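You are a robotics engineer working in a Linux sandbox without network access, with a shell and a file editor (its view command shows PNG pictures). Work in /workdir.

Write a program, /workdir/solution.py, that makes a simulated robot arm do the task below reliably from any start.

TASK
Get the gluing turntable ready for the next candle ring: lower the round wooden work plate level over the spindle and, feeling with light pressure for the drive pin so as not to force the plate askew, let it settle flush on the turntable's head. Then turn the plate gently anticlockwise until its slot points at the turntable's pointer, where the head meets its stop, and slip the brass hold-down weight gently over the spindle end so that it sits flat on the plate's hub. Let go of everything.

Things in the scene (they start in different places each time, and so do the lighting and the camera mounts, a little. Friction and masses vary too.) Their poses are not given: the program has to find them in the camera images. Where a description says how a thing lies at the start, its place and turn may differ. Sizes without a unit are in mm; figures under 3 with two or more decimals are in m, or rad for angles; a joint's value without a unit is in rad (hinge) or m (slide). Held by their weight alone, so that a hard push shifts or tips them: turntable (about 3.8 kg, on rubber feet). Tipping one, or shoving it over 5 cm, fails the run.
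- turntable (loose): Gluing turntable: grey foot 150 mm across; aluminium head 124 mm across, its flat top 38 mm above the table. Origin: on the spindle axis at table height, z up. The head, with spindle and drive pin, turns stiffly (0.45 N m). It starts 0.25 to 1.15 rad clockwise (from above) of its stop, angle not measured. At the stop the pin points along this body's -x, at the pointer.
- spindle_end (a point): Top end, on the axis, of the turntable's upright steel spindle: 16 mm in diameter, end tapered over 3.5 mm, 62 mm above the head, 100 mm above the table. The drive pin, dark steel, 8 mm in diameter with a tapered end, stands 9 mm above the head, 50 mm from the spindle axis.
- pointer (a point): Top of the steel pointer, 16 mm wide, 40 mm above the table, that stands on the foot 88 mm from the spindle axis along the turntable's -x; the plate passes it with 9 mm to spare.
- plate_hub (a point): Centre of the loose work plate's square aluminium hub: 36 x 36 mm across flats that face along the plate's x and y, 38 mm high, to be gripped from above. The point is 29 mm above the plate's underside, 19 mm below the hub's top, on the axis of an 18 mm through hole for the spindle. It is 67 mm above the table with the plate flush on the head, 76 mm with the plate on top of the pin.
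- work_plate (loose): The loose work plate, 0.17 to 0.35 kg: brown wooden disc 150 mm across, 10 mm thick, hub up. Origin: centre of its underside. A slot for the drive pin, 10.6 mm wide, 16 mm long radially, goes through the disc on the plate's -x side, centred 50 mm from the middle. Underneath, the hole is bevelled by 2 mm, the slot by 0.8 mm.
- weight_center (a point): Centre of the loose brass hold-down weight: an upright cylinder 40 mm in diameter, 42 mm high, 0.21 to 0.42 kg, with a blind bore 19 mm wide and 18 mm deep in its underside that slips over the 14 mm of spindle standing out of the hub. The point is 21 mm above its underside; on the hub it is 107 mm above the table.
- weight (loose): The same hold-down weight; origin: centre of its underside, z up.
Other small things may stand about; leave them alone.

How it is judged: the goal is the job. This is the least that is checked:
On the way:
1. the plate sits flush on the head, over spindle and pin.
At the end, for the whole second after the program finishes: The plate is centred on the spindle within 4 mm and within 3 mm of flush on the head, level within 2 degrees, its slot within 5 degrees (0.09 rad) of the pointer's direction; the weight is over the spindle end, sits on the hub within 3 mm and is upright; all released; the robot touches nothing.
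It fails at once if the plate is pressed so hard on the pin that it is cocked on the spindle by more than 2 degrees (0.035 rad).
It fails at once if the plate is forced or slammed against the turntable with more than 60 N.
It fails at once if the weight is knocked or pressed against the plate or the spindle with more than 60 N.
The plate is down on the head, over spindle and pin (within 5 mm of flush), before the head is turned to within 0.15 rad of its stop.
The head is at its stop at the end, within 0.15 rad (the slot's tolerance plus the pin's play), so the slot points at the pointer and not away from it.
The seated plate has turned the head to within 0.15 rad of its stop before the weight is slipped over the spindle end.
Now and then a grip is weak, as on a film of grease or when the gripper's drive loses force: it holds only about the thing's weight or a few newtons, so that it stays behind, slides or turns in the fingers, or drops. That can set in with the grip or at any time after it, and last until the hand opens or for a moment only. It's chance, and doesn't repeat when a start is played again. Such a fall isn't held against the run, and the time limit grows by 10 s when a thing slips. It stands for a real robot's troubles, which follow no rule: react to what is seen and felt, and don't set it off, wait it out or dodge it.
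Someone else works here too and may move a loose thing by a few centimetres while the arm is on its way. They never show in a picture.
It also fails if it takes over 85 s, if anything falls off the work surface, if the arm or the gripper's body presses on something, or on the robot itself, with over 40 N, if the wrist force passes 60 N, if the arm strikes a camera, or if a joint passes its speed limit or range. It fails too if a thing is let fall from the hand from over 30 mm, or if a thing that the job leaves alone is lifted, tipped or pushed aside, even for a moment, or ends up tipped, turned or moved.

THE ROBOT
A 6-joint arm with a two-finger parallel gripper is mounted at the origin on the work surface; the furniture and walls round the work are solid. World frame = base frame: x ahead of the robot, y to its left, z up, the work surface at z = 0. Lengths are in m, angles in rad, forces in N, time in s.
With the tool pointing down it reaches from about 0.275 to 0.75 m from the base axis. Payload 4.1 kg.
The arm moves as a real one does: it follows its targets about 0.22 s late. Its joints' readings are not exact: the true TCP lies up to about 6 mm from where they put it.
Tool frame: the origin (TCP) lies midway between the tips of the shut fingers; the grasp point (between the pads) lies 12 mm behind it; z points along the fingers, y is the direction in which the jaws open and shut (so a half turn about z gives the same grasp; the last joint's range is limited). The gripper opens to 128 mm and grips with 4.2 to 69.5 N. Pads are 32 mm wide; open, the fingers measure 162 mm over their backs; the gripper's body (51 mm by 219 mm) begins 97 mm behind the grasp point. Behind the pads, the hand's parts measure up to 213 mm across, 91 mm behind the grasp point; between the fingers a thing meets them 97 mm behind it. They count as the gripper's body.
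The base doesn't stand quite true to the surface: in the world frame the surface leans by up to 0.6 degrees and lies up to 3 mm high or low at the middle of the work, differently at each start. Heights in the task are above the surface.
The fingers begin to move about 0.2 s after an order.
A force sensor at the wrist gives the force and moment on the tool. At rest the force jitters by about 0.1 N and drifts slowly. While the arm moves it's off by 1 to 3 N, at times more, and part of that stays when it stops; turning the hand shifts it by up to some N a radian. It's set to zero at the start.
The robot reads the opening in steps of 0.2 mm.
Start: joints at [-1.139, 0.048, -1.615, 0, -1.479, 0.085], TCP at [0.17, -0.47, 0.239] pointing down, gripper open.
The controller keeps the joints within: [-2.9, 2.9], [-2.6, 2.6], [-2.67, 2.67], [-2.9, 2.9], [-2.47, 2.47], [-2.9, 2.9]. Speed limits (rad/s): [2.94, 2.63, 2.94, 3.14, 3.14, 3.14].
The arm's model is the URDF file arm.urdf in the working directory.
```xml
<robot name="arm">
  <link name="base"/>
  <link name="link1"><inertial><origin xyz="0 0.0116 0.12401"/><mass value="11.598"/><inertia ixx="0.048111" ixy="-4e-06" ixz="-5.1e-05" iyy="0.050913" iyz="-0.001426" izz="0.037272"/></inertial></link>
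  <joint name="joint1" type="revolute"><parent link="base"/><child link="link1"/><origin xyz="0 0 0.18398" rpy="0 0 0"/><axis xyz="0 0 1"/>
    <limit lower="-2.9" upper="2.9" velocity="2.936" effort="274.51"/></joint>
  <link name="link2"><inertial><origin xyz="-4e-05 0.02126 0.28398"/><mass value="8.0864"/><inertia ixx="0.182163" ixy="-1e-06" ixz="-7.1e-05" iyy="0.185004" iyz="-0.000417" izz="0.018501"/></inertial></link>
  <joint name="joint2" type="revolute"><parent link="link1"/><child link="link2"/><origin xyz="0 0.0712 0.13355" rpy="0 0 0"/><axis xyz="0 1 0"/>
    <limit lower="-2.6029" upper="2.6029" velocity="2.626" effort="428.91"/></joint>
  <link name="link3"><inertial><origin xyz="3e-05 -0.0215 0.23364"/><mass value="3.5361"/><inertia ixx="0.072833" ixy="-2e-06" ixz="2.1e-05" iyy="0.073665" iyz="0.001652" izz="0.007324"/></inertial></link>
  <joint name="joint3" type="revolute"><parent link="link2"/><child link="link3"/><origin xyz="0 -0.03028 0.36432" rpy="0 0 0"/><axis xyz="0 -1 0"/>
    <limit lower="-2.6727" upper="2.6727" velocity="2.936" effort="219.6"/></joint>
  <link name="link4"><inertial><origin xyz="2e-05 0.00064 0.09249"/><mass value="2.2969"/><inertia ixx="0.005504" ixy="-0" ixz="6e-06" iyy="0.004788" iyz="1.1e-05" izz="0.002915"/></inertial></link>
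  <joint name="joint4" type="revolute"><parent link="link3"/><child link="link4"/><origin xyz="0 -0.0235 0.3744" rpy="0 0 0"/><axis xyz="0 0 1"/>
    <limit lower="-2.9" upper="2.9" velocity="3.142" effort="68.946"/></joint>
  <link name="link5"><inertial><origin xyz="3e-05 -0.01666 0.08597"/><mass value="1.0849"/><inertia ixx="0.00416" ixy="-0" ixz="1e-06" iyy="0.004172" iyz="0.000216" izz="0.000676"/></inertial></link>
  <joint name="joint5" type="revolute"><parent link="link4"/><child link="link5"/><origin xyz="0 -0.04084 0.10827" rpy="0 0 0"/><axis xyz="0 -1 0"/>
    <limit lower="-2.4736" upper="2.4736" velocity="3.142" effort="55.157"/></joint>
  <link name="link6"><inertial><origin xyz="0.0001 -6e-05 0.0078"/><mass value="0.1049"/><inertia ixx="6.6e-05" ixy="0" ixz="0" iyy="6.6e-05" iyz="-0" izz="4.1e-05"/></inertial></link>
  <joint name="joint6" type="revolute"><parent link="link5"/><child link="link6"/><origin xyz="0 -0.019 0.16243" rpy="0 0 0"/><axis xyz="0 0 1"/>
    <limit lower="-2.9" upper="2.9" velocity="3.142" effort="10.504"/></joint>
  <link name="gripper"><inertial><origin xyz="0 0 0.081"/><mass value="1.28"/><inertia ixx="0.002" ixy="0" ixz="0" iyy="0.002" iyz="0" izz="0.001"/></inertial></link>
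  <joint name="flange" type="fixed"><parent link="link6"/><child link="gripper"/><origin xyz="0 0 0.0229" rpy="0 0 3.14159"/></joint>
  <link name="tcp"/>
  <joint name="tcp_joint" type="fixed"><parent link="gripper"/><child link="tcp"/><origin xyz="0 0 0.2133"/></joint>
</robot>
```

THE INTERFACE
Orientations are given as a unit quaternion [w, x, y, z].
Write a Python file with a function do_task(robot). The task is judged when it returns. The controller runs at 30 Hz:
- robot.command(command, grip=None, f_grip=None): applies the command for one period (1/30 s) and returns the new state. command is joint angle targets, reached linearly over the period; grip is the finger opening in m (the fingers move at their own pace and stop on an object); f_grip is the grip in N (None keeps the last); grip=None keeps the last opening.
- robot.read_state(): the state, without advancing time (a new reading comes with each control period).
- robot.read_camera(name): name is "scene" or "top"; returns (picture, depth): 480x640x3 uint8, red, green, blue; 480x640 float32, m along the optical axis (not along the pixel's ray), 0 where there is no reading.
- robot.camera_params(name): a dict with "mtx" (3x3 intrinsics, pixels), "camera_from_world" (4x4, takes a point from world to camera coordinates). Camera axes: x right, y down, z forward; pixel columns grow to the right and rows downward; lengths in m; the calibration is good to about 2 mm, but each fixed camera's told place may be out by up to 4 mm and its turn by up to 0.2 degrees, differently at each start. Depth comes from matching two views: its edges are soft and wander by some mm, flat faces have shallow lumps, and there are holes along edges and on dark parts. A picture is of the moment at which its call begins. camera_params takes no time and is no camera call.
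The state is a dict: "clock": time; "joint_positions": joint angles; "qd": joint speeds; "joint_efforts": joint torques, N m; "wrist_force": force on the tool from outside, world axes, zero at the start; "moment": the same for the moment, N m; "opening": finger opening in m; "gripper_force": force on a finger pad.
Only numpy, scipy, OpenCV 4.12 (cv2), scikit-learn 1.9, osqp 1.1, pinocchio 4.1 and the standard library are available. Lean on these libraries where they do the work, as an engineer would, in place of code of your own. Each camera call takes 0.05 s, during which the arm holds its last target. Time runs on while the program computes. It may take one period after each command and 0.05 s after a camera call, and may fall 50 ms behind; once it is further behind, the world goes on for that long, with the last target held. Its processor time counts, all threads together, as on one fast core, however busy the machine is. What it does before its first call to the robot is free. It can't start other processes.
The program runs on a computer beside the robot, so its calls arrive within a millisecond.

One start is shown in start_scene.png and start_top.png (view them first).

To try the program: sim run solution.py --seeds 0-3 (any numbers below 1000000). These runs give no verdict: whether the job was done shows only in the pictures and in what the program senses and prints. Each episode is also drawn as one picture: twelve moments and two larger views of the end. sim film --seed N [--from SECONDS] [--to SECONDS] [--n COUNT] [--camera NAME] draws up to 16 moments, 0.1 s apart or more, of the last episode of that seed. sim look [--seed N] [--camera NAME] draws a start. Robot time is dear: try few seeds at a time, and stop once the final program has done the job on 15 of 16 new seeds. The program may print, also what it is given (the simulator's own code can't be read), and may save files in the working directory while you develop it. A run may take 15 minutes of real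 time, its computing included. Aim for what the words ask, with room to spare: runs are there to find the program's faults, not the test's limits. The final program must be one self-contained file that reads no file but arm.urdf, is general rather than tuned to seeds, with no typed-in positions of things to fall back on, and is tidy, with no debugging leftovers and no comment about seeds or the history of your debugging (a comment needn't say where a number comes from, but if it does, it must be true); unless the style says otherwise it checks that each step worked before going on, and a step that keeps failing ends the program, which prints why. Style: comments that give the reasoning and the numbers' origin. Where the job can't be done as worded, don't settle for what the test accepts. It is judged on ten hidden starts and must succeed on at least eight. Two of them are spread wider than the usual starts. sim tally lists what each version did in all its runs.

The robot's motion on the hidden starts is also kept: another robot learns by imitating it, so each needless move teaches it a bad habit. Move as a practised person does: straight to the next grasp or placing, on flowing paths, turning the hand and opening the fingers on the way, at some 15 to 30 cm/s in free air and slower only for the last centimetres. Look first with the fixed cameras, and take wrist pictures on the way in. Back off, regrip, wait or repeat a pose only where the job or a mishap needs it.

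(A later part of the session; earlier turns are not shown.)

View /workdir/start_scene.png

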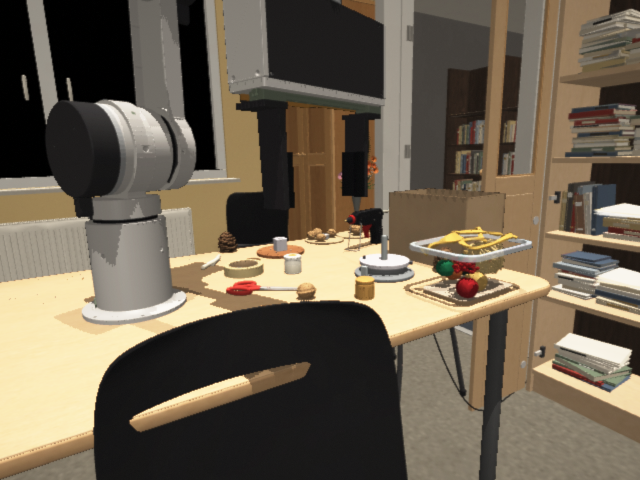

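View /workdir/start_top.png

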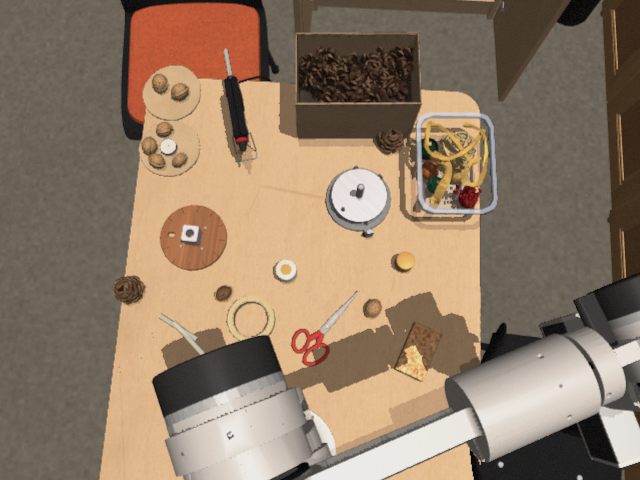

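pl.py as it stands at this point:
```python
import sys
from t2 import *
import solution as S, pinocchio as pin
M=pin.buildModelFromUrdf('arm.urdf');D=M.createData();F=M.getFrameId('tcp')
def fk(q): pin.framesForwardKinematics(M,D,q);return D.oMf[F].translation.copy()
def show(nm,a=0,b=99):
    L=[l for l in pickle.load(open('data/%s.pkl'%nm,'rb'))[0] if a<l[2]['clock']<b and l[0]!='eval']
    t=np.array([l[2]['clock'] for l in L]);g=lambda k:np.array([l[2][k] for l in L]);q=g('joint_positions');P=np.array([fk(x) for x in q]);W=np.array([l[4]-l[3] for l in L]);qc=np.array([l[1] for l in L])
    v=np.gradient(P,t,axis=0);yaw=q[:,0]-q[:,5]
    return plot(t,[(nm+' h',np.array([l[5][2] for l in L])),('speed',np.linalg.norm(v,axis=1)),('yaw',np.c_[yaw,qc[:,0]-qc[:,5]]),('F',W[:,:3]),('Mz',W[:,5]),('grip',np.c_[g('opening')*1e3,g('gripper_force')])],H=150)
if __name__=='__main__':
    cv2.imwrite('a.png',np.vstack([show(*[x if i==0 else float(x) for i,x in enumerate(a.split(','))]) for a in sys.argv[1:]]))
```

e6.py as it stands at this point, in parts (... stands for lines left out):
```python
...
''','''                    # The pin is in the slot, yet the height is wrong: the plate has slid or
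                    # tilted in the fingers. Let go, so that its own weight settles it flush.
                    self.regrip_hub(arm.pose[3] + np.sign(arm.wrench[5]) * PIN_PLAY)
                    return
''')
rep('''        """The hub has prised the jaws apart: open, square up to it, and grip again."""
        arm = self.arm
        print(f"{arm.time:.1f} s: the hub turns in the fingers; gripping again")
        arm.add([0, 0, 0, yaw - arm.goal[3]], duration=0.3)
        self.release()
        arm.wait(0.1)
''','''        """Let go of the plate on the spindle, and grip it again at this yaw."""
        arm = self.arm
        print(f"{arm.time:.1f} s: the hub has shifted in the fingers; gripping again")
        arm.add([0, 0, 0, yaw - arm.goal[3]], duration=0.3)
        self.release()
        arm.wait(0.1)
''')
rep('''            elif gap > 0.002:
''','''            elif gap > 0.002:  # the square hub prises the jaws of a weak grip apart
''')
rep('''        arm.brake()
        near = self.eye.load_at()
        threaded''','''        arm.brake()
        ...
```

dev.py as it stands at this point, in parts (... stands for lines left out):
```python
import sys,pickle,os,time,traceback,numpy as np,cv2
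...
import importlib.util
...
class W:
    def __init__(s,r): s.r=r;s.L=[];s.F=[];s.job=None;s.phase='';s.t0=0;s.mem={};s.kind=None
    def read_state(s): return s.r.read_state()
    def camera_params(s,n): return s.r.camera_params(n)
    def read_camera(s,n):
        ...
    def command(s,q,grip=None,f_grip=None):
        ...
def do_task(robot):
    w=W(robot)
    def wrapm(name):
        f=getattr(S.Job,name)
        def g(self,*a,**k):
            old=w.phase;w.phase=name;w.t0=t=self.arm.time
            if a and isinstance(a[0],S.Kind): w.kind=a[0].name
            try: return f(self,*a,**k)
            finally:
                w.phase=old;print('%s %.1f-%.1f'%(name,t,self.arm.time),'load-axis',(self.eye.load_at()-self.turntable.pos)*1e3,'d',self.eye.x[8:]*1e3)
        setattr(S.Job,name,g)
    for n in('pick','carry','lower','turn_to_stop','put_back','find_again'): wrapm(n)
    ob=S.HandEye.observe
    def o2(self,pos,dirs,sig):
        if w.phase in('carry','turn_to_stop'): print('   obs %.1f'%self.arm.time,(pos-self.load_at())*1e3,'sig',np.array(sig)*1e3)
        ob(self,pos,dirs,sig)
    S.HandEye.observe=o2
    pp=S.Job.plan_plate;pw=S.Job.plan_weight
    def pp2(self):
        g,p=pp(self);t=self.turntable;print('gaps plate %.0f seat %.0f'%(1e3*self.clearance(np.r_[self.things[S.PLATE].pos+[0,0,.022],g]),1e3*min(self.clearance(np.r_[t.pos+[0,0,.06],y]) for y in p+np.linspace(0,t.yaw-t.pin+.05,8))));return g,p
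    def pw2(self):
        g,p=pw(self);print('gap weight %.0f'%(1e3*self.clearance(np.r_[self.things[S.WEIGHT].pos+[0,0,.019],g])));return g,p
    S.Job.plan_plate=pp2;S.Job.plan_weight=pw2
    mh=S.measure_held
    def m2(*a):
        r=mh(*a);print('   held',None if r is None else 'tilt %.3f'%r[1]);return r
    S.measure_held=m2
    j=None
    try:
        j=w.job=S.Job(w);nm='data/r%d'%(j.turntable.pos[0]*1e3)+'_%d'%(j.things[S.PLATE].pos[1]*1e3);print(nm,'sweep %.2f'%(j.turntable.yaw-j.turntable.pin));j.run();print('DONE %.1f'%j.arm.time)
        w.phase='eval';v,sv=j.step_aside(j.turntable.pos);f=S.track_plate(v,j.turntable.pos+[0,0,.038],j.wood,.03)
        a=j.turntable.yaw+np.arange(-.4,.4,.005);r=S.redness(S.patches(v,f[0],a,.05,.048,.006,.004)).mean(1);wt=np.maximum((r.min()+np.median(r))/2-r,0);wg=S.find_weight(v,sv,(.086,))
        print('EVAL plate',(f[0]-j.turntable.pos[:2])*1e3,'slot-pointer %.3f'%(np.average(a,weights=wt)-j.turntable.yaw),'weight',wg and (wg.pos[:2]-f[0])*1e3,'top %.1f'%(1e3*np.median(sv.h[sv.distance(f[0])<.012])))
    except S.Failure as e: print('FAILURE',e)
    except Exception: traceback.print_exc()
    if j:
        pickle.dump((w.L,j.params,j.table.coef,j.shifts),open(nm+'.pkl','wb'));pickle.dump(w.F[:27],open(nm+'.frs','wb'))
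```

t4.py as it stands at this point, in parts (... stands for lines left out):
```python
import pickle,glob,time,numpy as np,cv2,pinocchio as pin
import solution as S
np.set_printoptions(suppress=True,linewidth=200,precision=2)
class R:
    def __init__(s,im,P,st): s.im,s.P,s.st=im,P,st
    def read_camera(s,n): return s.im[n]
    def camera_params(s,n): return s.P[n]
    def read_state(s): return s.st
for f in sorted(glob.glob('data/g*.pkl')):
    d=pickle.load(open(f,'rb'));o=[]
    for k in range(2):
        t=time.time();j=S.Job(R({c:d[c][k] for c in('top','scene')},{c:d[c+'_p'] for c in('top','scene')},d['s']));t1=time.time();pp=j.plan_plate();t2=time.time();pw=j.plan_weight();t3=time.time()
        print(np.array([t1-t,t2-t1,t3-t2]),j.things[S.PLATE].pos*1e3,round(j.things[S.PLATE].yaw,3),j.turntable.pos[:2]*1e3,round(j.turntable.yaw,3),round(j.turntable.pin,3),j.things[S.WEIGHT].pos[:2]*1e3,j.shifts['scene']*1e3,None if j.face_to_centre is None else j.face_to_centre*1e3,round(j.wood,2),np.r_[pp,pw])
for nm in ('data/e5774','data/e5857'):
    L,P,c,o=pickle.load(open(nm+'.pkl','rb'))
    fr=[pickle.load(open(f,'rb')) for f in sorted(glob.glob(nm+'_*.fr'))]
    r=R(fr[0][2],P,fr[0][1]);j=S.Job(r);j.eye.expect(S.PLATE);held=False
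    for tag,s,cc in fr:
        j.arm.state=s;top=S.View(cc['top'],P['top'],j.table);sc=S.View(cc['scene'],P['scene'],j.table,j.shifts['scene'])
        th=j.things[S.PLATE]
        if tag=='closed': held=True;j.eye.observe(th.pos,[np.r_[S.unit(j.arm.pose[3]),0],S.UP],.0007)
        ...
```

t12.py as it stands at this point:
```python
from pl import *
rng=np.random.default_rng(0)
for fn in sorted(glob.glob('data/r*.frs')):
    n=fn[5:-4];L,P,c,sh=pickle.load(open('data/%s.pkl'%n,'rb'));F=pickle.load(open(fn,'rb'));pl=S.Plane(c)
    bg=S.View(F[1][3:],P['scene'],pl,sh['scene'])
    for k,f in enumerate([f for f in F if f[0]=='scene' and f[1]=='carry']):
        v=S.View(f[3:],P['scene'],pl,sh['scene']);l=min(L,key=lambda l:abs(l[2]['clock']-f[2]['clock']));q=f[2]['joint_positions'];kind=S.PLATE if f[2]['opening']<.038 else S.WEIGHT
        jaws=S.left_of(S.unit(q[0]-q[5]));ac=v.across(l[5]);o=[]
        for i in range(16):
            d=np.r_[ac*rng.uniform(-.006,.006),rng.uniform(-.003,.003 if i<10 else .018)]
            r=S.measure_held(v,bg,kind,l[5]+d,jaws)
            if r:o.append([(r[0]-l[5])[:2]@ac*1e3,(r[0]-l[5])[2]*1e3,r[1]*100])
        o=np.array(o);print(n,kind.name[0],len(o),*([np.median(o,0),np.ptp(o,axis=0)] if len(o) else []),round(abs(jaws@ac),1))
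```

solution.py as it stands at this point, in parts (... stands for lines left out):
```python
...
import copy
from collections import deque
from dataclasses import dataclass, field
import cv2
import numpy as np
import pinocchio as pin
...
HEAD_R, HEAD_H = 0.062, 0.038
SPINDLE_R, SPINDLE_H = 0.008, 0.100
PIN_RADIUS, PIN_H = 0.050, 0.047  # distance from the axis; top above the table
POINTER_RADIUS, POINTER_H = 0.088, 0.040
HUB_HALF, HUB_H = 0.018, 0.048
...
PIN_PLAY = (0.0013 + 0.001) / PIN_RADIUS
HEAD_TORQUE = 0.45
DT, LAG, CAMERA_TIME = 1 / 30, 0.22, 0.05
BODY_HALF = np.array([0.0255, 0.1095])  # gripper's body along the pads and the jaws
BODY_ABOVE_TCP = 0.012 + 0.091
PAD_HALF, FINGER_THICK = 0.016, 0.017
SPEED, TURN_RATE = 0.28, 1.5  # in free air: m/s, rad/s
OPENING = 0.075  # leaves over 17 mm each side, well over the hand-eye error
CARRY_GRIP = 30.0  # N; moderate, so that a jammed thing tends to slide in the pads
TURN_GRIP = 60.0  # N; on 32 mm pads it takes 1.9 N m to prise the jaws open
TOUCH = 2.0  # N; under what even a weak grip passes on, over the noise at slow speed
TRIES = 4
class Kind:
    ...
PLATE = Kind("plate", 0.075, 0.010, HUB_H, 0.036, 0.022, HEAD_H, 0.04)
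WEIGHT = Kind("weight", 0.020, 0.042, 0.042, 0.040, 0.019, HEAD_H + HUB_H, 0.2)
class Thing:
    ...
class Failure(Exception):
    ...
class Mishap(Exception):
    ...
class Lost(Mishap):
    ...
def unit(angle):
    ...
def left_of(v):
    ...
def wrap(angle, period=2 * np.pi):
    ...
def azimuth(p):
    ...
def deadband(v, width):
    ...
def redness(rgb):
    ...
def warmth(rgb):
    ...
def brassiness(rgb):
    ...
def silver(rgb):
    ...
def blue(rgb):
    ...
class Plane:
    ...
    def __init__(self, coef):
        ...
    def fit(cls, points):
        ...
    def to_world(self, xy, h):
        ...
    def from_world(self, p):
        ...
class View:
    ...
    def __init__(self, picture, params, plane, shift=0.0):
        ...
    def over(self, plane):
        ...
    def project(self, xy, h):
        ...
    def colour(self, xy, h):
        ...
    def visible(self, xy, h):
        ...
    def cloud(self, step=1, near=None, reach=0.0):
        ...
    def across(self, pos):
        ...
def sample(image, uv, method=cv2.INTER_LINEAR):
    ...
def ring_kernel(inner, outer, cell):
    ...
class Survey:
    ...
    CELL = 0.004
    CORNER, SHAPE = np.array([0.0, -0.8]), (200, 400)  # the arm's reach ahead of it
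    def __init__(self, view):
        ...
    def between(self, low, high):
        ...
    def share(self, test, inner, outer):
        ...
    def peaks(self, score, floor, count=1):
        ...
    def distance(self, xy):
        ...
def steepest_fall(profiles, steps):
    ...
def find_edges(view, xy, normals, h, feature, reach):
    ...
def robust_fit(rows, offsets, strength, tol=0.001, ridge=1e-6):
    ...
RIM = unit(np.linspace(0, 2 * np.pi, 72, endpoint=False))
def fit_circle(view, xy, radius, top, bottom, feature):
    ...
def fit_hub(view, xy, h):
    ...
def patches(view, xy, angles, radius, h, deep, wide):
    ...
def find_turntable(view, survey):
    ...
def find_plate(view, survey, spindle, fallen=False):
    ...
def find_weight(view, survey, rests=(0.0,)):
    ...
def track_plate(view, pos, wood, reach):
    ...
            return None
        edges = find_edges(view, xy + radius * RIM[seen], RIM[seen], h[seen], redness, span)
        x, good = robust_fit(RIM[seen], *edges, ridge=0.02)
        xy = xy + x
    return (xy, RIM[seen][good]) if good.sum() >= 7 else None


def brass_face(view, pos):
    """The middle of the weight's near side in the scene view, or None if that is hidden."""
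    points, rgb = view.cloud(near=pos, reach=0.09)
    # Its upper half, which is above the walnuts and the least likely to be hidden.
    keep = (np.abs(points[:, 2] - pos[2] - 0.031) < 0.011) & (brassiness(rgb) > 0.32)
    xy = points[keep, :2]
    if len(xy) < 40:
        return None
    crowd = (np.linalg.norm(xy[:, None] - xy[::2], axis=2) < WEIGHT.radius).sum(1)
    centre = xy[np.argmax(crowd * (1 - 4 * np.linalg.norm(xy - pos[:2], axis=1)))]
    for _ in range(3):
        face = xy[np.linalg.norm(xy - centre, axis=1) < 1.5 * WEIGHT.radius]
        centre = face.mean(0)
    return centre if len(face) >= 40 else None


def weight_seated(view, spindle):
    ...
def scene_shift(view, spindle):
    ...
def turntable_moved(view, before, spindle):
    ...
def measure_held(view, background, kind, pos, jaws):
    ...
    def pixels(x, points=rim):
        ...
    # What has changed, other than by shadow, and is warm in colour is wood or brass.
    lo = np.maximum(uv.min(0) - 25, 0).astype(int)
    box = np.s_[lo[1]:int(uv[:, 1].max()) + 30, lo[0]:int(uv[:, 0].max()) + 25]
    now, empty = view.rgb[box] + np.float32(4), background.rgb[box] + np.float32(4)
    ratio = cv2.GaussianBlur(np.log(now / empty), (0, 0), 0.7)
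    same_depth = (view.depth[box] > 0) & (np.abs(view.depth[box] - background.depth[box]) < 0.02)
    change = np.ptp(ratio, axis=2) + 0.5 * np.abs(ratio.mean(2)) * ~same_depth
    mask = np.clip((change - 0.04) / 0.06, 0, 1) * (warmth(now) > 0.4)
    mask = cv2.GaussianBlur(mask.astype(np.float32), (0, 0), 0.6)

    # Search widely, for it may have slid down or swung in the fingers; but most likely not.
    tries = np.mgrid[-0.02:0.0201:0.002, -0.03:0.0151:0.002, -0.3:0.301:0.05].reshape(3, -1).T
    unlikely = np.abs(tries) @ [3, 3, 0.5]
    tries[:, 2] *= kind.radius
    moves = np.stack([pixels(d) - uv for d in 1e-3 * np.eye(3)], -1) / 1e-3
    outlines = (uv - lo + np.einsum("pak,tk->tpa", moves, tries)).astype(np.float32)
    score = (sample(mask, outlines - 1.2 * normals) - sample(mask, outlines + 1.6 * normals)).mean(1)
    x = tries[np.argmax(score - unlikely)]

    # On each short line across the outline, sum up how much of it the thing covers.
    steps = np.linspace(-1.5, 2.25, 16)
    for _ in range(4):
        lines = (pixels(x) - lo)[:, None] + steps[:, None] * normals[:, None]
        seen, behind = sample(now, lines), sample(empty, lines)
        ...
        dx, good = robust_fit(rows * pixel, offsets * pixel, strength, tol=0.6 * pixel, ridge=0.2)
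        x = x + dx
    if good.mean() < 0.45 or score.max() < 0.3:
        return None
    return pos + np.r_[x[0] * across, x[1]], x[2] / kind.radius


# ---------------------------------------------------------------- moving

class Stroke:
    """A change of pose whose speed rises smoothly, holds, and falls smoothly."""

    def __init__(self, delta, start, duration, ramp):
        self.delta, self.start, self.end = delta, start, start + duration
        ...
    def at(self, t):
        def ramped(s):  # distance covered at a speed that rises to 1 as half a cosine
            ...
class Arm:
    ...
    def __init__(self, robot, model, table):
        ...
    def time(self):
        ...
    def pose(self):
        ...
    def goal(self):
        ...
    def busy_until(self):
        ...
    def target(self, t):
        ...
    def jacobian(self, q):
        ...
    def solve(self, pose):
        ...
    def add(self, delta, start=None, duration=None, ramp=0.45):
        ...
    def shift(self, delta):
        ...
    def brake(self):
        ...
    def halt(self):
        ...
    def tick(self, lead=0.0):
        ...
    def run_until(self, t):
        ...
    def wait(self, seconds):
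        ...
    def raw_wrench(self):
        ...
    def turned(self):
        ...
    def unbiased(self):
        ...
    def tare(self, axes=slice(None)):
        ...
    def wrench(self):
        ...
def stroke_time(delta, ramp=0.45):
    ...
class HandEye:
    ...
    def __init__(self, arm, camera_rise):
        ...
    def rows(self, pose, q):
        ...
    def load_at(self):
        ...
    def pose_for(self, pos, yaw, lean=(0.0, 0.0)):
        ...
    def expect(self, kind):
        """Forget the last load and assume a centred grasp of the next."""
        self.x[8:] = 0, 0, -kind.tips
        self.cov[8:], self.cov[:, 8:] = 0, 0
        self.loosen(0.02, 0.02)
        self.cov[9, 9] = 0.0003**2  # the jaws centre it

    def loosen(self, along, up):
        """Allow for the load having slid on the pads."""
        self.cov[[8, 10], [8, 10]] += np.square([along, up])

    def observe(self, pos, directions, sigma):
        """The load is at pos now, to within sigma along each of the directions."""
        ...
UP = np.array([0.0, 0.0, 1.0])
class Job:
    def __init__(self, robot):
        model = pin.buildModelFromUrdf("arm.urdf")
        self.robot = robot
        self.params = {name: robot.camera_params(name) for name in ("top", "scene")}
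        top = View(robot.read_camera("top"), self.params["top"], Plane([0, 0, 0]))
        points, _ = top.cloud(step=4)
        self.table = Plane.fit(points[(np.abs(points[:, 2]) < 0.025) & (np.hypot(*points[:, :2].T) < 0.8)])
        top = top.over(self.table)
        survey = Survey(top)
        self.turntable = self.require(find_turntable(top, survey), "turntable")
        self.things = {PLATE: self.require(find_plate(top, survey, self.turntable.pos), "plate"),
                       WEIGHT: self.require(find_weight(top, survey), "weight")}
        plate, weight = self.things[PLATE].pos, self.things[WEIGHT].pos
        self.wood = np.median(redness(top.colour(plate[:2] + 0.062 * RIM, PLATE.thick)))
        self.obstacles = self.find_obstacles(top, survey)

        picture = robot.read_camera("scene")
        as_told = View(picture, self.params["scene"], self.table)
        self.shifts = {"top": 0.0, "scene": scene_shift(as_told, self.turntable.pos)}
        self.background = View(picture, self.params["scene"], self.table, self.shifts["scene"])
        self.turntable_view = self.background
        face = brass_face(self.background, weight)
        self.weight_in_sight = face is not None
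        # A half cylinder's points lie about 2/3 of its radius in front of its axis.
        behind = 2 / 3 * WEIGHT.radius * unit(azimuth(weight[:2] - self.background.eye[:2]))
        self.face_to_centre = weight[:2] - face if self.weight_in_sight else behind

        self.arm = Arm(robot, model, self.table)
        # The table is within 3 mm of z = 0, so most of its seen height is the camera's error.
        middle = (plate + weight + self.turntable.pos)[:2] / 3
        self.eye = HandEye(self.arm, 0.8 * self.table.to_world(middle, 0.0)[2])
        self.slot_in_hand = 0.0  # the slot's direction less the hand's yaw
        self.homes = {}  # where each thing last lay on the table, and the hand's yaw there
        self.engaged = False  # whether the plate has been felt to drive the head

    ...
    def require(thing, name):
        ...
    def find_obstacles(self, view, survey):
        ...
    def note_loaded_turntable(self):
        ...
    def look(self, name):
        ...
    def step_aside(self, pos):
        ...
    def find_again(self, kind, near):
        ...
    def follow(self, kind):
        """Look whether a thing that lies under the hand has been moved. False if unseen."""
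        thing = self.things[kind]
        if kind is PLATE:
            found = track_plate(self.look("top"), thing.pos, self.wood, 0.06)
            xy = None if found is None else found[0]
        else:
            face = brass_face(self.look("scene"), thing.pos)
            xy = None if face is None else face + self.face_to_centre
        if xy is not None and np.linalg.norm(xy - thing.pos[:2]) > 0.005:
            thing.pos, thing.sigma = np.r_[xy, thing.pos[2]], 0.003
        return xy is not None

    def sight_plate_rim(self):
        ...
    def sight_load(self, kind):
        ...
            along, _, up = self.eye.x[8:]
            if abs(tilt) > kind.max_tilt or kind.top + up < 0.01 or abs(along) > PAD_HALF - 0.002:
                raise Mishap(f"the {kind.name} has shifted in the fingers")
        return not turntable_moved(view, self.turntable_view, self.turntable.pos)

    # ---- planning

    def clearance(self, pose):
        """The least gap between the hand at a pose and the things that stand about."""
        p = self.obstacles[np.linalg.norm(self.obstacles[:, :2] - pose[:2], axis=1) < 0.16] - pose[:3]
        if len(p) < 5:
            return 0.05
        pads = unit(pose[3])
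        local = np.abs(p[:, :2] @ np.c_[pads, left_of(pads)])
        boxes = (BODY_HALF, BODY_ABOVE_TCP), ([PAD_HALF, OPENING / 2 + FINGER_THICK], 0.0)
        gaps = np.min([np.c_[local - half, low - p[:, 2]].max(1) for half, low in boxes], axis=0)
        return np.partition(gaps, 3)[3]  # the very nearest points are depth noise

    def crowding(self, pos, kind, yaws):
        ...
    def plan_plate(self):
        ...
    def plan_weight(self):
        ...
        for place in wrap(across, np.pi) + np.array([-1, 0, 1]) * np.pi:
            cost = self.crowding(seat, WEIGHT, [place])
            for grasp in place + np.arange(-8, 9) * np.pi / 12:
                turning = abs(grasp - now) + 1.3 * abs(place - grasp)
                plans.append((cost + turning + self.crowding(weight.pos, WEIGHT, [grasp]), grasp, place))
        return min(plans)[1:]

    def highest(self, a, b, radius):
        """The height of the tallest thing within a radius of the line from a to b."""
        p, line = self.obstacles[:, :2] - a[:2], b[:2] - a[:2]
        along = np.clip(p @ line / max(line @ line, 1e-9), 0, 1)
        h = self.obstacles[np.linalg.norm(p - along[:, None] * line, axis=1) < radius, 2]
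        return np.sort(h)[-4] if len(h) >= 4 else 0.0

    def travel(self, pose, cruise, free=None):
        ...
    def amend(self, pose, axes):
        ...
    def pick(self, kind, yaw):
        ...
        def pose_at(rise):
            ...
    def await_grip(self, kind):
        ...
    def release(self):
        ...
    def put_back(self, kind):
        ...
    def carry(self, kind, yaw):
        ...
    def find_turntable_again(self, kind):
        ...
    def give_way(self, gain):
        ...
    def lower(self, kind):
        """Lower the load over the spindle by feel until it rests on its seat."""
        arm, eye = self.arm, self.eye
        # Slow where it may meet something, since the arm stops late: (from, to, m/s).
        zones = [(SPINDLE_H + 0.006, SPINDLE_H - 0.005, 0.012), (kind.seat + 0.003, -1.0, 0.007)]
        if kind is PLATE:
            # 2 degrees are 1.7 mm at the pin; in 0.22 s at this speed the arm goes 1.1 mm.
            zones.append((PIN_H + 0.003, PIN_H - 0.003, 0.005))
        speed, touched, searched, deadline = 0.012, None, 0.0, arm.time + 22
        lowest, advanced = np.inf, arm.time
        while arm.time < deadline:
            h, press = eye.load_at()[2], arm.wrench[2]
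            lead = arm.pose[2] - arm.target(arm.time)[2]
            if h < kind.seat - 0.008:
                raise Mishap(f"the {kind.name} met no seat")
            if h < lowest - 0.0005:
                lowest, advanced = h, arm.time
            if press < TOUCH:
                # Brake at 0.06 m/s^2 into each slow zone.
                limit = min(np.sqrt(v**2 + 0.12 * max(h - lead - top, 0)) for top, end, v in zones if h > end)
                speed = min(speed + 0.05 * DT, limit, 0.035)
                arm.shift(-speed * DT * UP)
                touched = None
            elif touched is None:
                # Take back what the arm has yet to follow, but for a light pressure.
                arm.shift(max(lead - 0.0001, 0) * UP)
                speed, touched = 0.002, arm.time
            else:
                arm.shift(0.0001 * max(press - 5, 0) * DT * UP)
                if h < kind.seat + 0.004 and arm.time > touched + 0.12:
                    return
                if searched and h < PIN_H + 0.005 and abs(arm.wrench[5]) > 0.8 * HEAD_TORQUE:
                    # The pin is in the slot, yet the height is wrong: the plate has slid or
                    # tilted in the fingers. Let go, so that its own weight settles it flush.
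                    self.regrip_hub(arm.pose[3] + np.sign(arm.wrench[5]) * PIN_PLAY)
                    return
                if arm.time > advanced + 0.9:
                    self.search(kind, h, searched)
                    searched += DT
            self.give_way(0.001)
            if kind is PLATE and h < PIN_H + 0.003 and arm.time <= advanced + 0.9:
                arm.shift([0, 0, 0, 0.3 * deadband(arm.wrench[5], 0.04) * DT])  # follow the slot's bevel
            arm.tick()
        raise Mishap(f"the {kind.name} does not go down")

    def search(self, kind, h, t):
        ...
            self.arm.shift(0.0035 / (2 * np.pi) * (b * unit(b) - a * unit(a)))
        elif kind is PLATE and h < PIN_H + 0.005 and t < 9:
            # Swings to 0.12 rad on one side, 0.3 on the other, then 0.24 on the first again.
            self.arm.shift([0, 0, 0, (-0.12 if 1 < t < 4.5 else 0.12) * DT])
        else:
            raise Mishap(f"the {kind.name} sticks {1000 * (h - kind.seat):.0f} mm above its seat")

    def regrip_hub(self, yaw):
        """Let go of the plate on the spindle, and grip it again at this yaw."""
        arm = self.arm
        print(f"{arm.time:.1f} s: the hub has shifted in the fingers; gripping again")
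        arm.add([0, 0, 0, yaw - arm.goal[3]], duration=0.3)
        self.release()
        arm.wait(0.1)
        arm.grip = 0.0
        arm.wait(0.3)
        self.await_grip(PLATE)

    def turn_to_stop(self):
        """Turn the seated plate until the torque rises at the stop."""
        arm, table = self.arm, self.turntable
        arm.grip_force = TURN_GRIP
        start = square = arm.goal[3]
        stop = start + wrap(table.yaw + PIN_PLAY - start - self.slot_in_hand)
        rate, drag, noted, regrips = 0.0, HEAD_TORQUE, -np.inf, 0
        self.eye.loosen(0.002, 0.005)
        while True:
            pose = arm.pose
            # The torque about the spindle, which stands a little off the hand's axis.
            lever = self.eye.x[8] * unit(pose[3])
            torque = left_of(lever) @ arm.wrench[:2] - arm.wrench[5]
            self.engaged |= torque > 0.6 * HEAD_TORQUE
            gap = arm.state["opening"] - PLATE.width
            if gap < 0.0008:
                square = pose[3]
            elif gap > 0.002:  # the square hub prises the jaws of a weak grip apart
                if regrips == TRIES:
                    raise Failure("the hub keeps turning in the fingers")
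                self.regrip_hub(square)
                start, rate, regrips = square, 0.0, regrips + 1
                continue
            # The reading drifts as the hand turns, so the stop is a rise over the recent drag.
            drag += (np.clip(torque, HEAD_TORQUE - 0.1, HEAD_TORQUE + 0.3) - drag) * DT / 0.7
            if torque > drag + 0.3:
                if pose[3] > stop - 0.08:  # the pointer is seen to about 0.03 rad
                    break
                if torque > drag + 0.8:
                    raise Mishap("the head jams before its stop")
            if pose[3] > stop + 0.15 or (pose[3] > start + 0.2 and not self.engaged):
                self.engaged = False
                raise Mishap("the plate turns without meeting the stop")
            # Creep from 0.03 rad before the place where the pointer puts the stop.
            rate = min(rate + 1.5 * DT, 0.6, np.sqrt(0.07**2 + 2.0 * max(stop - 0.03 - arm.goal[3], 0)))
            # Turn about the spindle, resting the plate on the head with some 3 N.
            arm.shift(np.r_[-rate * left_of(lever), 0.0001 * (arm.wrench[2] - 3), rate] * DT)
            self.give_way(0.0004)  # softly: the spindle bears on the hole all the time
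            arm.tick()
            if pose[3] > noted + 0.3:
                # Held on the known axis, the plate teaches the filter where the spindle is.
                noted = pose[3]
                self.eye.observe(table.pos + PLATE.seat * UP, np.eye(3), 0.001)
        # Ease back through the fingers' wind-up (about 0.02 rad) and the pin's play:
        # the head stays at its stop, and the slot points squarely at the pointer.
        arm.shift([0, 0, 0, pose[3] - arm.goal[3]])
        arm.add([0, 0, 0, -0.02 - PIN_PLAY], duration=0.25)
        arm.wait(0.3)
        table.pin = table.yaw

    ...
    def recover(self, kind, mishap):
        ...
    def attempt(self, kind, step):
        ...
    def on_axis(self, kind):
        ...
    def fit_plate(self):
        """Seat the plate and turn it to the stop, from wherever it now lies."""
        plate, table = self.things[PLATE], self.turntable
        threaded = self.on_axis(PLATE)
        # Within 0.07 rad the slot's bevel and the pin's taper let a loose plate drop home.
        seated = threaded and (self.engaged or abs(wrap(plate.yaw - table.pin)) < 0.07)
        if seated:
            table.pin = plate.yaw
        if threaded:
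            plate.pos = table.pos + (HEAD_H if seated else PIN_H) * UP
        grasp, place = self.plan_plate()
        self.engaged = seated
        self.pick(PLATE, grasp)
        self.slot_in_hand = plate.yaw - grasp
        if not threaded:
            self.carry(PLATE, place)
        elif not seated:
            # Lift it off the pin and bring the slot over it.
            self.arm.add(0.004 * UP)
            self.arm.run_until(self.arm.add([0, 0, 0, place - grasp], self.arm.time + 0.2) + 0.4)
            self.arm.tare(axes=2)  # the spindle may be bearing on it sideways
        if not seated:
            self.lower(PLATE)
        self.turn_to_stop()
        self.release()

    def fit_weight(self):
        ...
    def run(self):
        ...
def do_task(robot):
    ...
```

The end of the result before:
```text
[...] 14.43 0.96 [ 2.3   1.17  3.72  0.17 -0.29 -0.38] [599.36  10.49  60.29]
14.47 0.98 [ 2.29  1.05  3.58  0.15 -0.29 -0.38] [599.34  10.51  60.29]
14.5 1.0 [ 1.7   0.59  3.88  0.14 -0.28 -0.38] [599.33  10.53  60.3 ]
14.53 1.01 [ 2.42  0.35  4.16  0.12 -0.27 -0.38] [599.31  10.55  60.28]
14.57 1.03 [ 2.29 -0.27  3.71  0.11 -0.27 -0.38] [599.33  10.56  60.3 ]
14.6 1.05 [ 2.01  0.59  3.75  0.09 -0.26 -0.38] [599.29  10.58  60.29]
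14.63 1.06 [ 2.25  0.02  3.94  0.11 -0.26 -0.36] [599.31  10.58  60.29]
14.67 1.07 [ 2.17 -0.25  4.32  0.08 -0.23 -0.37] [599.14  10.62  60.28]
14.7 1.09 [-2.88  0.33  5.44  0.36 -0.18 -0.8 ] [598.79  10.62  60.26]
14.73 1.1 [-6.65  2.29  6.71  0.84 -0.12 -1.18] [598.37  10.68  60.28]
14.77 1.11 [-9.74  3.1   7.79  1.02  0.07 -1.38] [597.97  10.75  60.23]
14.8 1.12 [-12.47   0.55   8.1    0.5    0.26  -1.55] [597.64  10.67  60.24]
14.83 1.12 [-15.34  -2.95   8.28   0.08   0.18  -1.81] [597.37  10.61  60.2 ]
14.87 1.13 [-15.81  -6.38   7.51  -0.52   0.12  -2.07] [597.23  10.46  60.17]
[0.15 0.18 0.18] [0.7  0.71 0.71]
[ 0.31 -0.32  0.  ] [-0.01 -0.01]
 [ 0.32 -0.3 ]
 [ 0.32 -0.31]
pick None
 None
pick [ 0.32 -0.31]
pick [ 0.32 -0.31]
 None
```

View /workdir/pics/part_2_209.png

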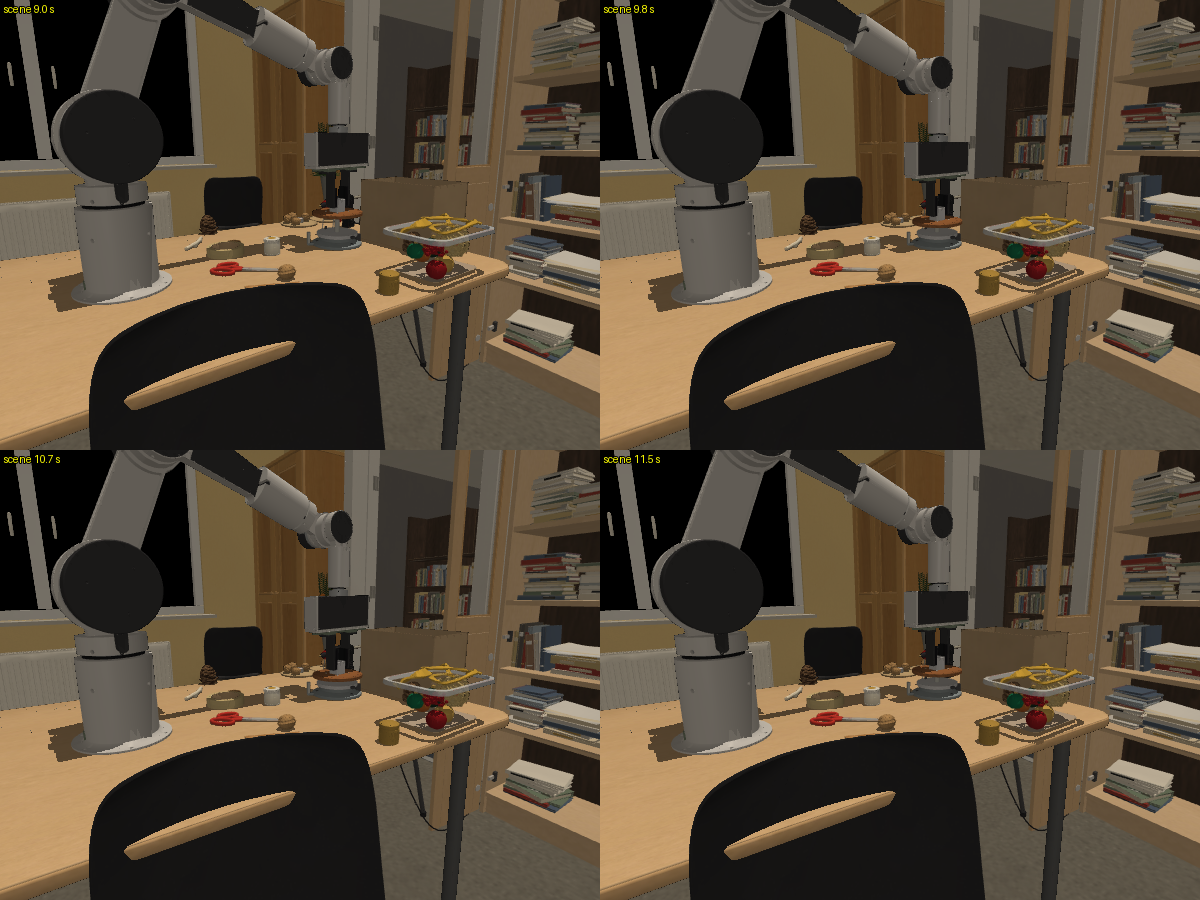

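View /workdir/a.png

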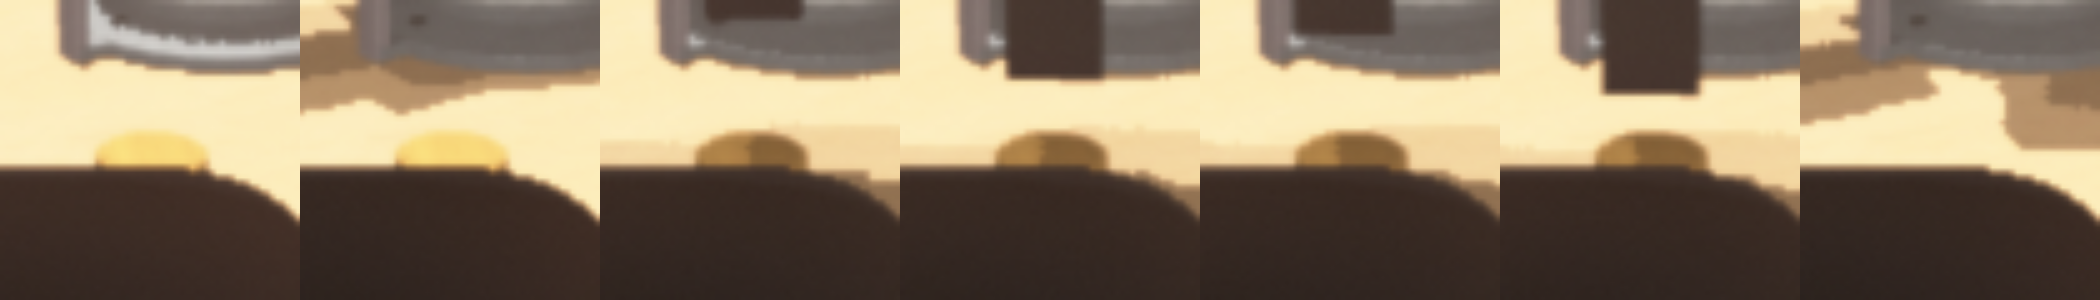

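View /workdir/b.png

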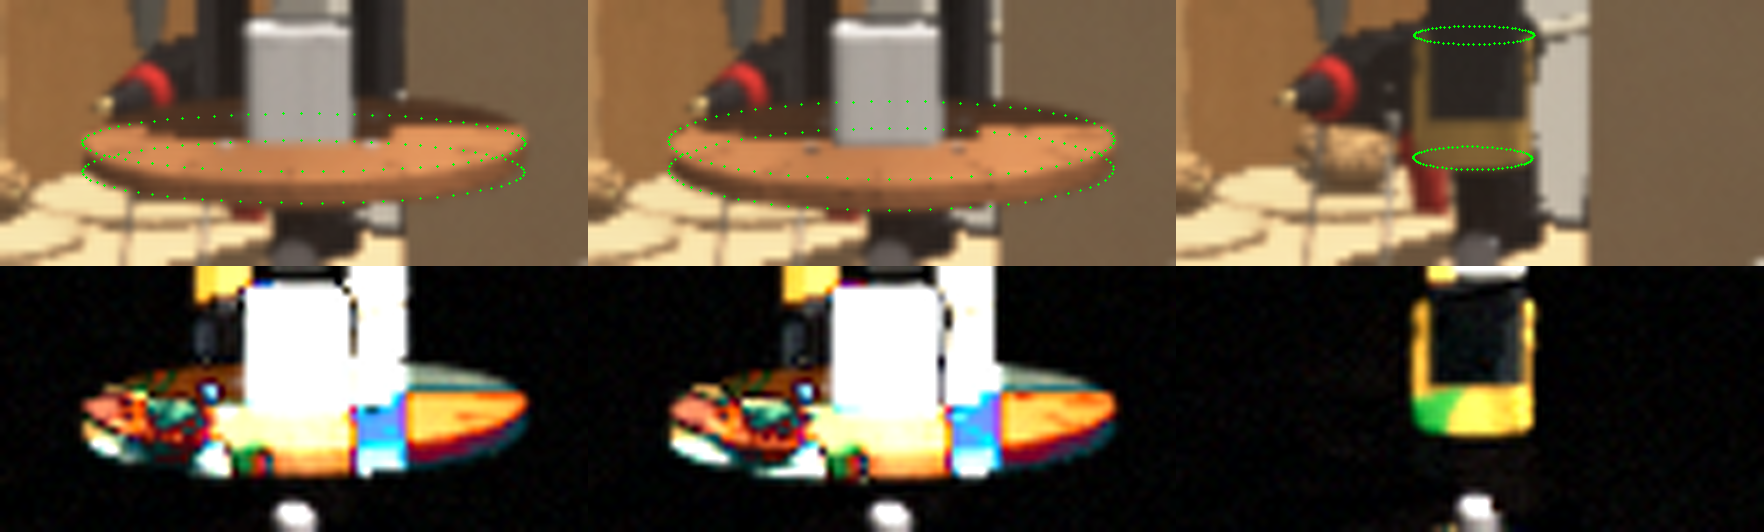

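```bash
cd /workdir; cat > e9.py <<'E'
exec(open('ed.py').read())
# --- planning with a change of grip
between("    def clearance(","    def highest(",'''    def crowding(self, pos, kind):
        """A cost function of the range of yaws that the hand sweeps holding a thing at pos.

        The cost, in rad of needless turning, is for passing within 2 cm of anything.
        """
        yaws = np.arange(0, np.pi, 0.06)  # the hand looks the same after a half turn
        gaps = np.full(len(yaws), np.inf)
        p = self.obstacles - pos - kind.tips * UP
        p = p[np.hypot(p[:, 0], p[:, 1]) < 0.135]
        if len(p) > 3:
            along, across = (np.abs(axis @ p[:, :2].T) for axis in (unit(yaws), left_of(unit(yaws))))
            boxes = (*BODY_HALF, BODY_ABOVE_TCP), (PAD_HALF, OPENING / 2 + FINGER_THICK, 0.0)
            outside = [np.maximum(np.maximum(along - a, across - b), low - p[:, 2]) for a, b, low in boxes]
            gaps = np.partition(np.minimum(*outside), 3)[:, 3]  # the very nearest are depth noise

        def cost(first, last):
            swept = np.linspace(first, last, 20)
            if np.abs(swept - azimuth(pos)).max() > 2.72:  # the last joint ends at 2.9
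                return 1e3
            return 400 * max(0.02 - np.interp(swept, yaws, np.minimum(gaps, 1), period=np.pi).min(), 0)

        return cost

    def plan_plate(self):
        """Yaws for gripping and seating the plate: those with least turning that stay clear.

        Where the hand's body would sweep into something, the turn is split: the third
        value is then the yaw at which the hand changes to the hub's other pair of flats.
        """
        plate, table = self.things[PLATE], self.turntable
        at_plate, at_seat = self.crowding(plate.pos, PLATE), self.crowding(table.pos + HEAD_H * UP, PLATE)
        sweep = max(wrap(table.yaw - table.pin), 0) + PIN_PLAY + 0.03
        plans = []
        for grasp in wrap(plate.yaw, np.pi / 2) + np.arange(-3, 4) * np.pi / 2:
            reach = 0.5 * abs(grasp - self.arm.goal[3]) + at_plate(grasp, grasp)
            for place in grasp + wrap(table.pin - plate.yaw) + np.array([-2, 0, 2]) * np.pi:
                cost = reach + abs(place - grasp)
                plans.append((cost + at_seat(place - 0.05, place + sweep), grasp, place, np.inf))
                for split in place + np.arange(0.1, sweep - 0.15, 0.1):
                    swept = min(place - 0.05, split - np.pi / 2), split
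                    # A change of grip takes as long as some 3 rad of turning.
                    plans.append((cost + 3 + at_seat(*swept), grasp, place, split))
        return min(plans)[1:]

    def plan_weight(self):
        """Yaws for gripping and placing the weight.

        It is placed with the pads across the scene camera's sight: that camera then
        measures its offset along the pads, and the jaws centre it the other way.
        """
        seat = self.turntable.pos + WEIGHT.seat * UP
        at_weight, at_seat = self.crowding(self.things[WEIGHT].pos, WEIGHT), self.crowding(seat, WEIGHT)
        now, across = self.arm.goal[3], azimuth(self.background.across(seat))
        plans = []
        for place in wrap(across, np.pi) + np.array([-1, 0, 1]) * np.pi:
            for grasp in place + np.arange(-8, 9) * np.pi / 12:
                turning = abs(grasp - now) + 1.3 * abs(place - grasp)
                plans.append((turning + at_weight(grasp, grasp) + at_seat(place, place), grasp, place))
        return min(plans)[1:]

''')
between("    def regrip_hub(","    def turn_to_stop",'''    def regrip_hub(self, yaw):
        """Let go of the plate on the spindle, swivel round its hub, and grip it at this yaw."""
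        arm = self.arm
        arm.shift([0, 0, 0, arm.pose[3] - arm.goal[3]])
        self.release()
        self.eye.centre()
        pose = self.eye.pose_for(self.turntable.pos + HEAD_H * UP, yaw)
        arm.run_until(self.amend(pose, [1, 1, 0, 1, 0, 0]))
        arm.grip = 0.0
        self.await_grip(PLATE)

''')
rep('''    def loosen(self, along, up):''','''    def centre(self):
        """The load is to be gripped anew at the same height, in the middle of the pads."""
        self.x[8], self.cov[8], self.cov[:, 8] = 0, 0, 0
        self.loosen(0.003, 0.003)

    def loosen(self, along, up):''')
rep('''    def turn_to_stop(self):
        """Turn the seated plate until the torque rises at the stop."""''','''    def turn_to_stop(self, split):
        """Turn the seated plate until the torque rises at the stop, changing grip at `split`."""''')
rep('''                self.regrip_hub(square)
                start, rate, regrips = square, 0.0, regrips + 1
                continue
''','''                print(f"{arm.time:.1f} s: the hub turns in the fingers; gripping again")
                self.regrip_hub(square)
                start, rate, regrips = square, 0.0, regrips + 1
                continue
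            if pose[3] > split - 0.03:
                start = square = pose[3] - np.pi / 2
                self.regrip_hub(start)
                self.slot_in_hand += np.pi / 2
                stop, split, rate, noted = stop - np.pi / 2, np.inf, 0.0, -np.inf
                continue
''')
rep('''            rate = min(rate + 1.5 * DT, 0.6, np.sqrt(0.07**2 + 2.0 * max(stop - 0.03 - arm.goal[3], 0)))
''','''            left = max(min(stop - 0.03, split) - arm.goal[3], 0)
            rate = min(rate + 1.5 * DT, 0.6, np.sqrt(0.07**2 + 2.0 * left))
''')
rep('''                    self.regrip_hub(arm.pose[3] + np.sign''','''                    print(f"{arm.time:.1f} s: the plate has shifted in the fingers; letting it settle")
                    self.regrip_hub(arm.pose[3] + np.sign''')
rep("grasp, place = self.plan_plate()","grasp, place, split = self.plan_plate()")
rep("self.turn_to_stop()","self.turn_to_stop(split)")
# --- weight sight
rep('''def brass_face(view, pos):
    """The middle of the weight's near side in the scene view, or None if that is hidden."""''','''def brass_face(view, pos, least):
    """The middle of the weight's near side in the scene view, if `least` pixels show it."""''')
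rep("if len(xy) < 40:","if len(xy) < least:")
rep("len(face) >= 40","len(face) >= least")
rep("face = brass_face(self.background, weight)","face = brass_face(self.background, weight, 45)")
rep('''            face = brass_face(self.look("scene"), thing.pos)
''','''            # A sliver will do only if there is a first view to compare it with.
            face = brass_face(self.look("scene"), thing.pos, 20 if self.weight_in_sight else 80)
''')
# --- outline
rep("* (warmth(now) > 0.4)","* (warmth(now) > 0.3)")
between("    x = tries[np.argmax(score - unlikely)]","# ---------------------------------------------------------------- moving",'''    score -= unlikely
    steps = np.linspace(-1.5, 2.25, 16)

    def refine(x):
        """On each short line across the outline, sum up how much of it the thing covers."""
        for _ in range(4):
            lines = (pixels(x) - lo)[:, None] + steps[:, None] * normals[:, None]
            seen, behind = sample(now, lines), sample(empty, lines)
            # The line's outer end must show the background, at most dimmed by the arm's shadow.
            behind *= np.clip(seen[:, -1].sum(1) / behind[:, -1].sum(1), 0.5, 1.1)[:, None, None]
            clear = np.linalg.norm(seen[:, -1] - behind[:, -1], axis=1) < 14
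            contrast = seen[:, :1] - behind
            power = np.sum(contrast**2, axis=2) + 1.0
            cover = np.clip(np.sum((seen - behind) * contrast, axis=2) / power, 0, 1)
            offsets = steps[0] + np.trapezoid(cover, steps, axis=1)
            strength = np.minimum(np.sqrt(power.min(1)), 25) * clear * (warmth(seen[:, 0]) > 0.25)
            dx, good = robust_fit(rows * pixel, offsets * pixel, strength, tol=0.6 * pixel, ridge=0.2)
            x = x + dx
        return x, good.mean()

    # A shadow on the plate can pass for a tilted rim, so a tilt must fit clearly better.
    x, fit = refine(tries[np.argmax(np.where(np.abs(tries[:, 2]) < 1e-6, score, -np.inf))])
    tilted, tilted_fit = refine(tries[score.argmax()])
    if tilted_fit > fit + 0.1:
        x, fit = tilted, tilted_fit
    if fit < 0.45 or score.max() < 0.2:
        return None
    return pos + np.r_[x[0] * across, x[1]], x[2] / kind.radius


''')
open('solution.py','w').write(s)
d=open('dev.py').read()
i=d.index("    pp=S.Job.plan_plate");j=d.index("    mh=S.measure_held")
d=d[:i]+"""    pp=S.Job.plan_plate
    def pp2(self):
        r=pp(self);print('plan',np.array(r).round(2).tolist());return r
    S.Job.plan_plate=pp2
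"""+d[j:]
open('dev.py','w').write(d)
E
python e9.py; python t12.py; cat > t16.py <<'E'
from pl import *
exec(open('t4.py').read().split("for f in sorted")[0])
for fn in sorted(glob.glob('data/r*.frs')):
    n=fn[5:-4];L,P,c,sh=pickle.load(open('data/%s.pkl'%n,'rb'));F=pickle.load(open(fn,'rb'))
    j=S.Job(R(dict(top=F[0][3:],scene=F[1][3:]),P,F[0][2]));t=time.time();p=j.plan_plate();t1=time.time();j.note_loaded_turntable();w=j.plan_weight();print(n,np.array(p),np.array(w),j.weight_in_sight,np.array([t1-t,time.time()-t1])*1e3)
E
python t16.py
```

```text
r491_126 p 16 [ 0.19 -1.41  1.42] [0.08 0.02 0.08] 1.0
r491_126 w 16 [ 1.31 -0.91 -0.19] [0.07 0.02 0.23] 0.0
r500_173 p 16 [ 0.01 -1.   -0.55] [0.05 0.07 0.08] 0.9
r500_173 w 16 [ 1.06 -0.25  0.6 ] [0.03 0.02 0.21] 0.0
r507_245 p 16 [-0.03 -3.97  5.31] [0.25 1.03 2.13] 1.0
r507_245 p 16 [-0.44 -2.53  2.51] [0.85 1.77 2.97] 1.0
r507_245 w 16 [ 1.5   0.72 -0.73] [0.03 0.01 0.08] 0.0
r512_199 p 16 [ 0.35 -2.46 -1.36] [0.08 0.02 0.06] 0.9
r512_199 w 16 [1.32 0.12 0.66] [0.04 0.03 0.23] 0.0
r520_157 p 16 [ 0.1  -2.88  0.75] [0.05 0.04 0.07] 0.6
r520_157 p 16 [ 1.2   1.22 -2.03] [0.09 0.05 0.08] 0.6
r520_157 w 16 [ 1.35 -1.81 -0.79] [0.04 0.03 0.1 ] 0.0
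r531_224 p 16 [-2.06 -1.61 -0.54] [0.05 0.04 0.05] 1.0
r531_224 w 16 [-2.38 -1.22  4.61] [0.12 0.05 0.43] 0.0
r537_295 p 16 [ 1.46 -0.31 -0.09] [0.04 0.08 0.07] 0.2
r537_295 w 16 [5.21 0.94 2.57] [0.04 0.02 0.22] 0.0
r538_281 p 16 [ 0.64  0.44 -0.17] [0.06 0.03 0.02] 0.4
r538_281 w 16 [ 1.17 -2.01  2.22] [0.03 0.02 0.13] 0.0
r540_249 p 16 [ 0.67 -1.5  -0.55] [0.03 0.04 0.08] 0.9
r540_249 w 16 [  2.92   1.48 -15.  ] [0.12 0.05 0.79] 0.0
r549_291 p 16 [-0.65 -1.    2.19] [0.05 0.02 0.06] 1.0
r549_291 w 16 [-0.48  0.91 -2.8 ] [0.03 0.02 0.25] 0.0
r554_152 p 16 [ 0.78 -0.83 -0.8 ] [0.11 0.13 0.07] 0.3
r554_152 w 16 [ 1.69 -0.33  0.88] [0.06 0.02 0.18] 0.0
r554_191 p 16 [-0.03 -0.64  1.21] [0.04 0.03 0.04] 0.9
r554_191 w 16 [ 1.97 -1.32  0.07] [0.03 0.02 0.07] 0.0
r555_318 p 16 [-1.28 -1.67 -0.49] [0.04 0.03 0.09] 1.0
r555_318 w 16 [  1.64   0.57 -10.85] [0.05 0.02 0.51] 0.0
r558_180 p 16 [ 0.11 -0.63  0.38] [0.1  0.04 0.03] 0.3
r558_180 p 16 [-1.26 -0.83  0.44] [0.08 0.06 0.06] 1.0
r558_180 w 16 [ 0.53 -1.49  6.24] [0.06 0.02 0.3 ] 0.0
r558_180 w 16 [ 0.2  -1.59  3.71] [0.14 0.03 0.65] 0.0
r577_138 p 16 [-0.65 -0.34  1.02] [0.03 0.02 0.03] 0.1
r577_138 w 16 [-0.75  0.85 -1.68] [0.04 0.02 0.16] 0.0
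r580_206 p 16 [ 0.07  0.09 -0.7 ] [0.04 0.02 0.06] 0.6
r580_206 w 16 [-0.78  1.29 -2.27] [0.3  0.04 0.58] 0.0
r581_217 p 16 [-1.9   0.19 -0.15] [0.05 0.01 0.03] 0.6
r581_217 w 16 [ 1.63  0.34 -2.73] [0.05 0.03 0.14] 0.0
r585_168 w 15 [ -3.58 -29.17 -28.31] [4.36 2.79 7.26] 0.2
r585_168 p 16 [-0.65 -0.85 -0.7 ] [0.02 0.03 0.11] 0.2
r585_168 w 16 [-0.54  0.54  0.21] [0.04 0.01 0.11] 0.0
r586_272 p 16 [-0.16  0.04 -0.85] [0.07 0.07 0.05] 0.3
r586_272 w 16 [ 2.16 -0.48  1.15] [0.03 0.02 0.08] 0.0
r591_195 p 16 [ 1.29 -1.25 -0.59] [0.06 0.01 0.06] 0.4
r591_195 w 16 [2.88 0.51 3.8 ] [0.02 0.01 0.12] 0.0
r592_248 p 16 [ 0.26 -1.06 -0.09] [0.05 0.03 0.08] 0.3
r592_248 w 16 [ 1.42 -0.07  0.7 ] [0.07 0.01 0.15] 0.0
r596_279 p 16 [-0.97 -0.68  0.29] [0.05 0.05 0.08] 0.7
r596_279 w 16 [ 0.13 -1.5  -0.05] [0.01 0.01 0.1 ] 0.0
r602_131 p 16 [-0.46 -1.88  2.98] [0.11 2.32 3.43] 0.9
r602_131 w 16 [ 3.14  2.46 -1.16] [0.07 0.02 0.26] 0.0
r491_126 [-0.45  1.07   inf] [-0.69 -0.69] True [2.56 2.46]
r500_173 [-1.35 -1.85   inf] [-0.67 -0.67] True [1.44 2.53]
r507_245 [-2.2   0.82   inf] [-0.7 -0.7] True [3.49 2.86]
r512_199 [-2.03  0.55   inf] [-0.7 -0.7] True [2.63 2.6 ]
r520_157 [-1.94 -1.29   inf] [-0.42 -0.69] True [3.37 2.84]
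r531_224 [-0.5  -0.68   inf] [-0.09 -0.61] True [1.58 2.73]
r537_295 [-1.78 -2.37   inf] [-0.61 -0.61] True [3.28 2.86]
r538_281 [-1.55 -1.83   inf] [-0.2  -0.72] True [2.3  2.97]
r540_249 [-1.17 -1.67   inf] [-0.62 -0.62] True [1.41 2.48]
r549_291 [ 0.44 -2.35   inf] [-0.63 -0.63] True [2.86 2.63]
r554_152 [-1.89 -0.38   inf] [-0.65 -0.65] True [1.16 2.42]
r554_191 [-0.23 -2.7    inf] [-0.68 -0.68] True [2.64 2.51]
r555_318 [-1.32  0.88   inf] [-0.59 -0.59] True [1.97 2.6 ]
r558_180 [-1.48 -2.54   inf] [-0.18 -0.71] True [2.17 2.61]
r577_138 [ 0.39 -2.41   inf] [-0.69 -0.69] True [1.64 2.55]
r580_206 [ 0.32 -0.06   inf] [-0.65 -0.65] True [1.61 2.77]
r581_217 [-0.97 -1.41   inf] [-1.51 -0.72] True [3.16 2.99]
r585_168 [ 0.67 -0.47   inf] [-0.68 -0.68] True [2.59 2.69]
r586_272 [-0.92 -0.99   inf] [-0.71 -0.71] True [3.31 2.85]
r591_195 [ 2.11 -0.32   inf] [-0.68 -0.68] True [1.73 2.78]
r592_248 [-0.3  -0.96   inf] [-0.66 -0.66] True [2.51 2.85]
r596_279 [-0.17  0.12  0.52] [-0.67 -0.67] True [3.45 2.99]
r602_131 [-1.2   0.45  0.75] [-0.73 -0.73] False [3.55 2.86]
```

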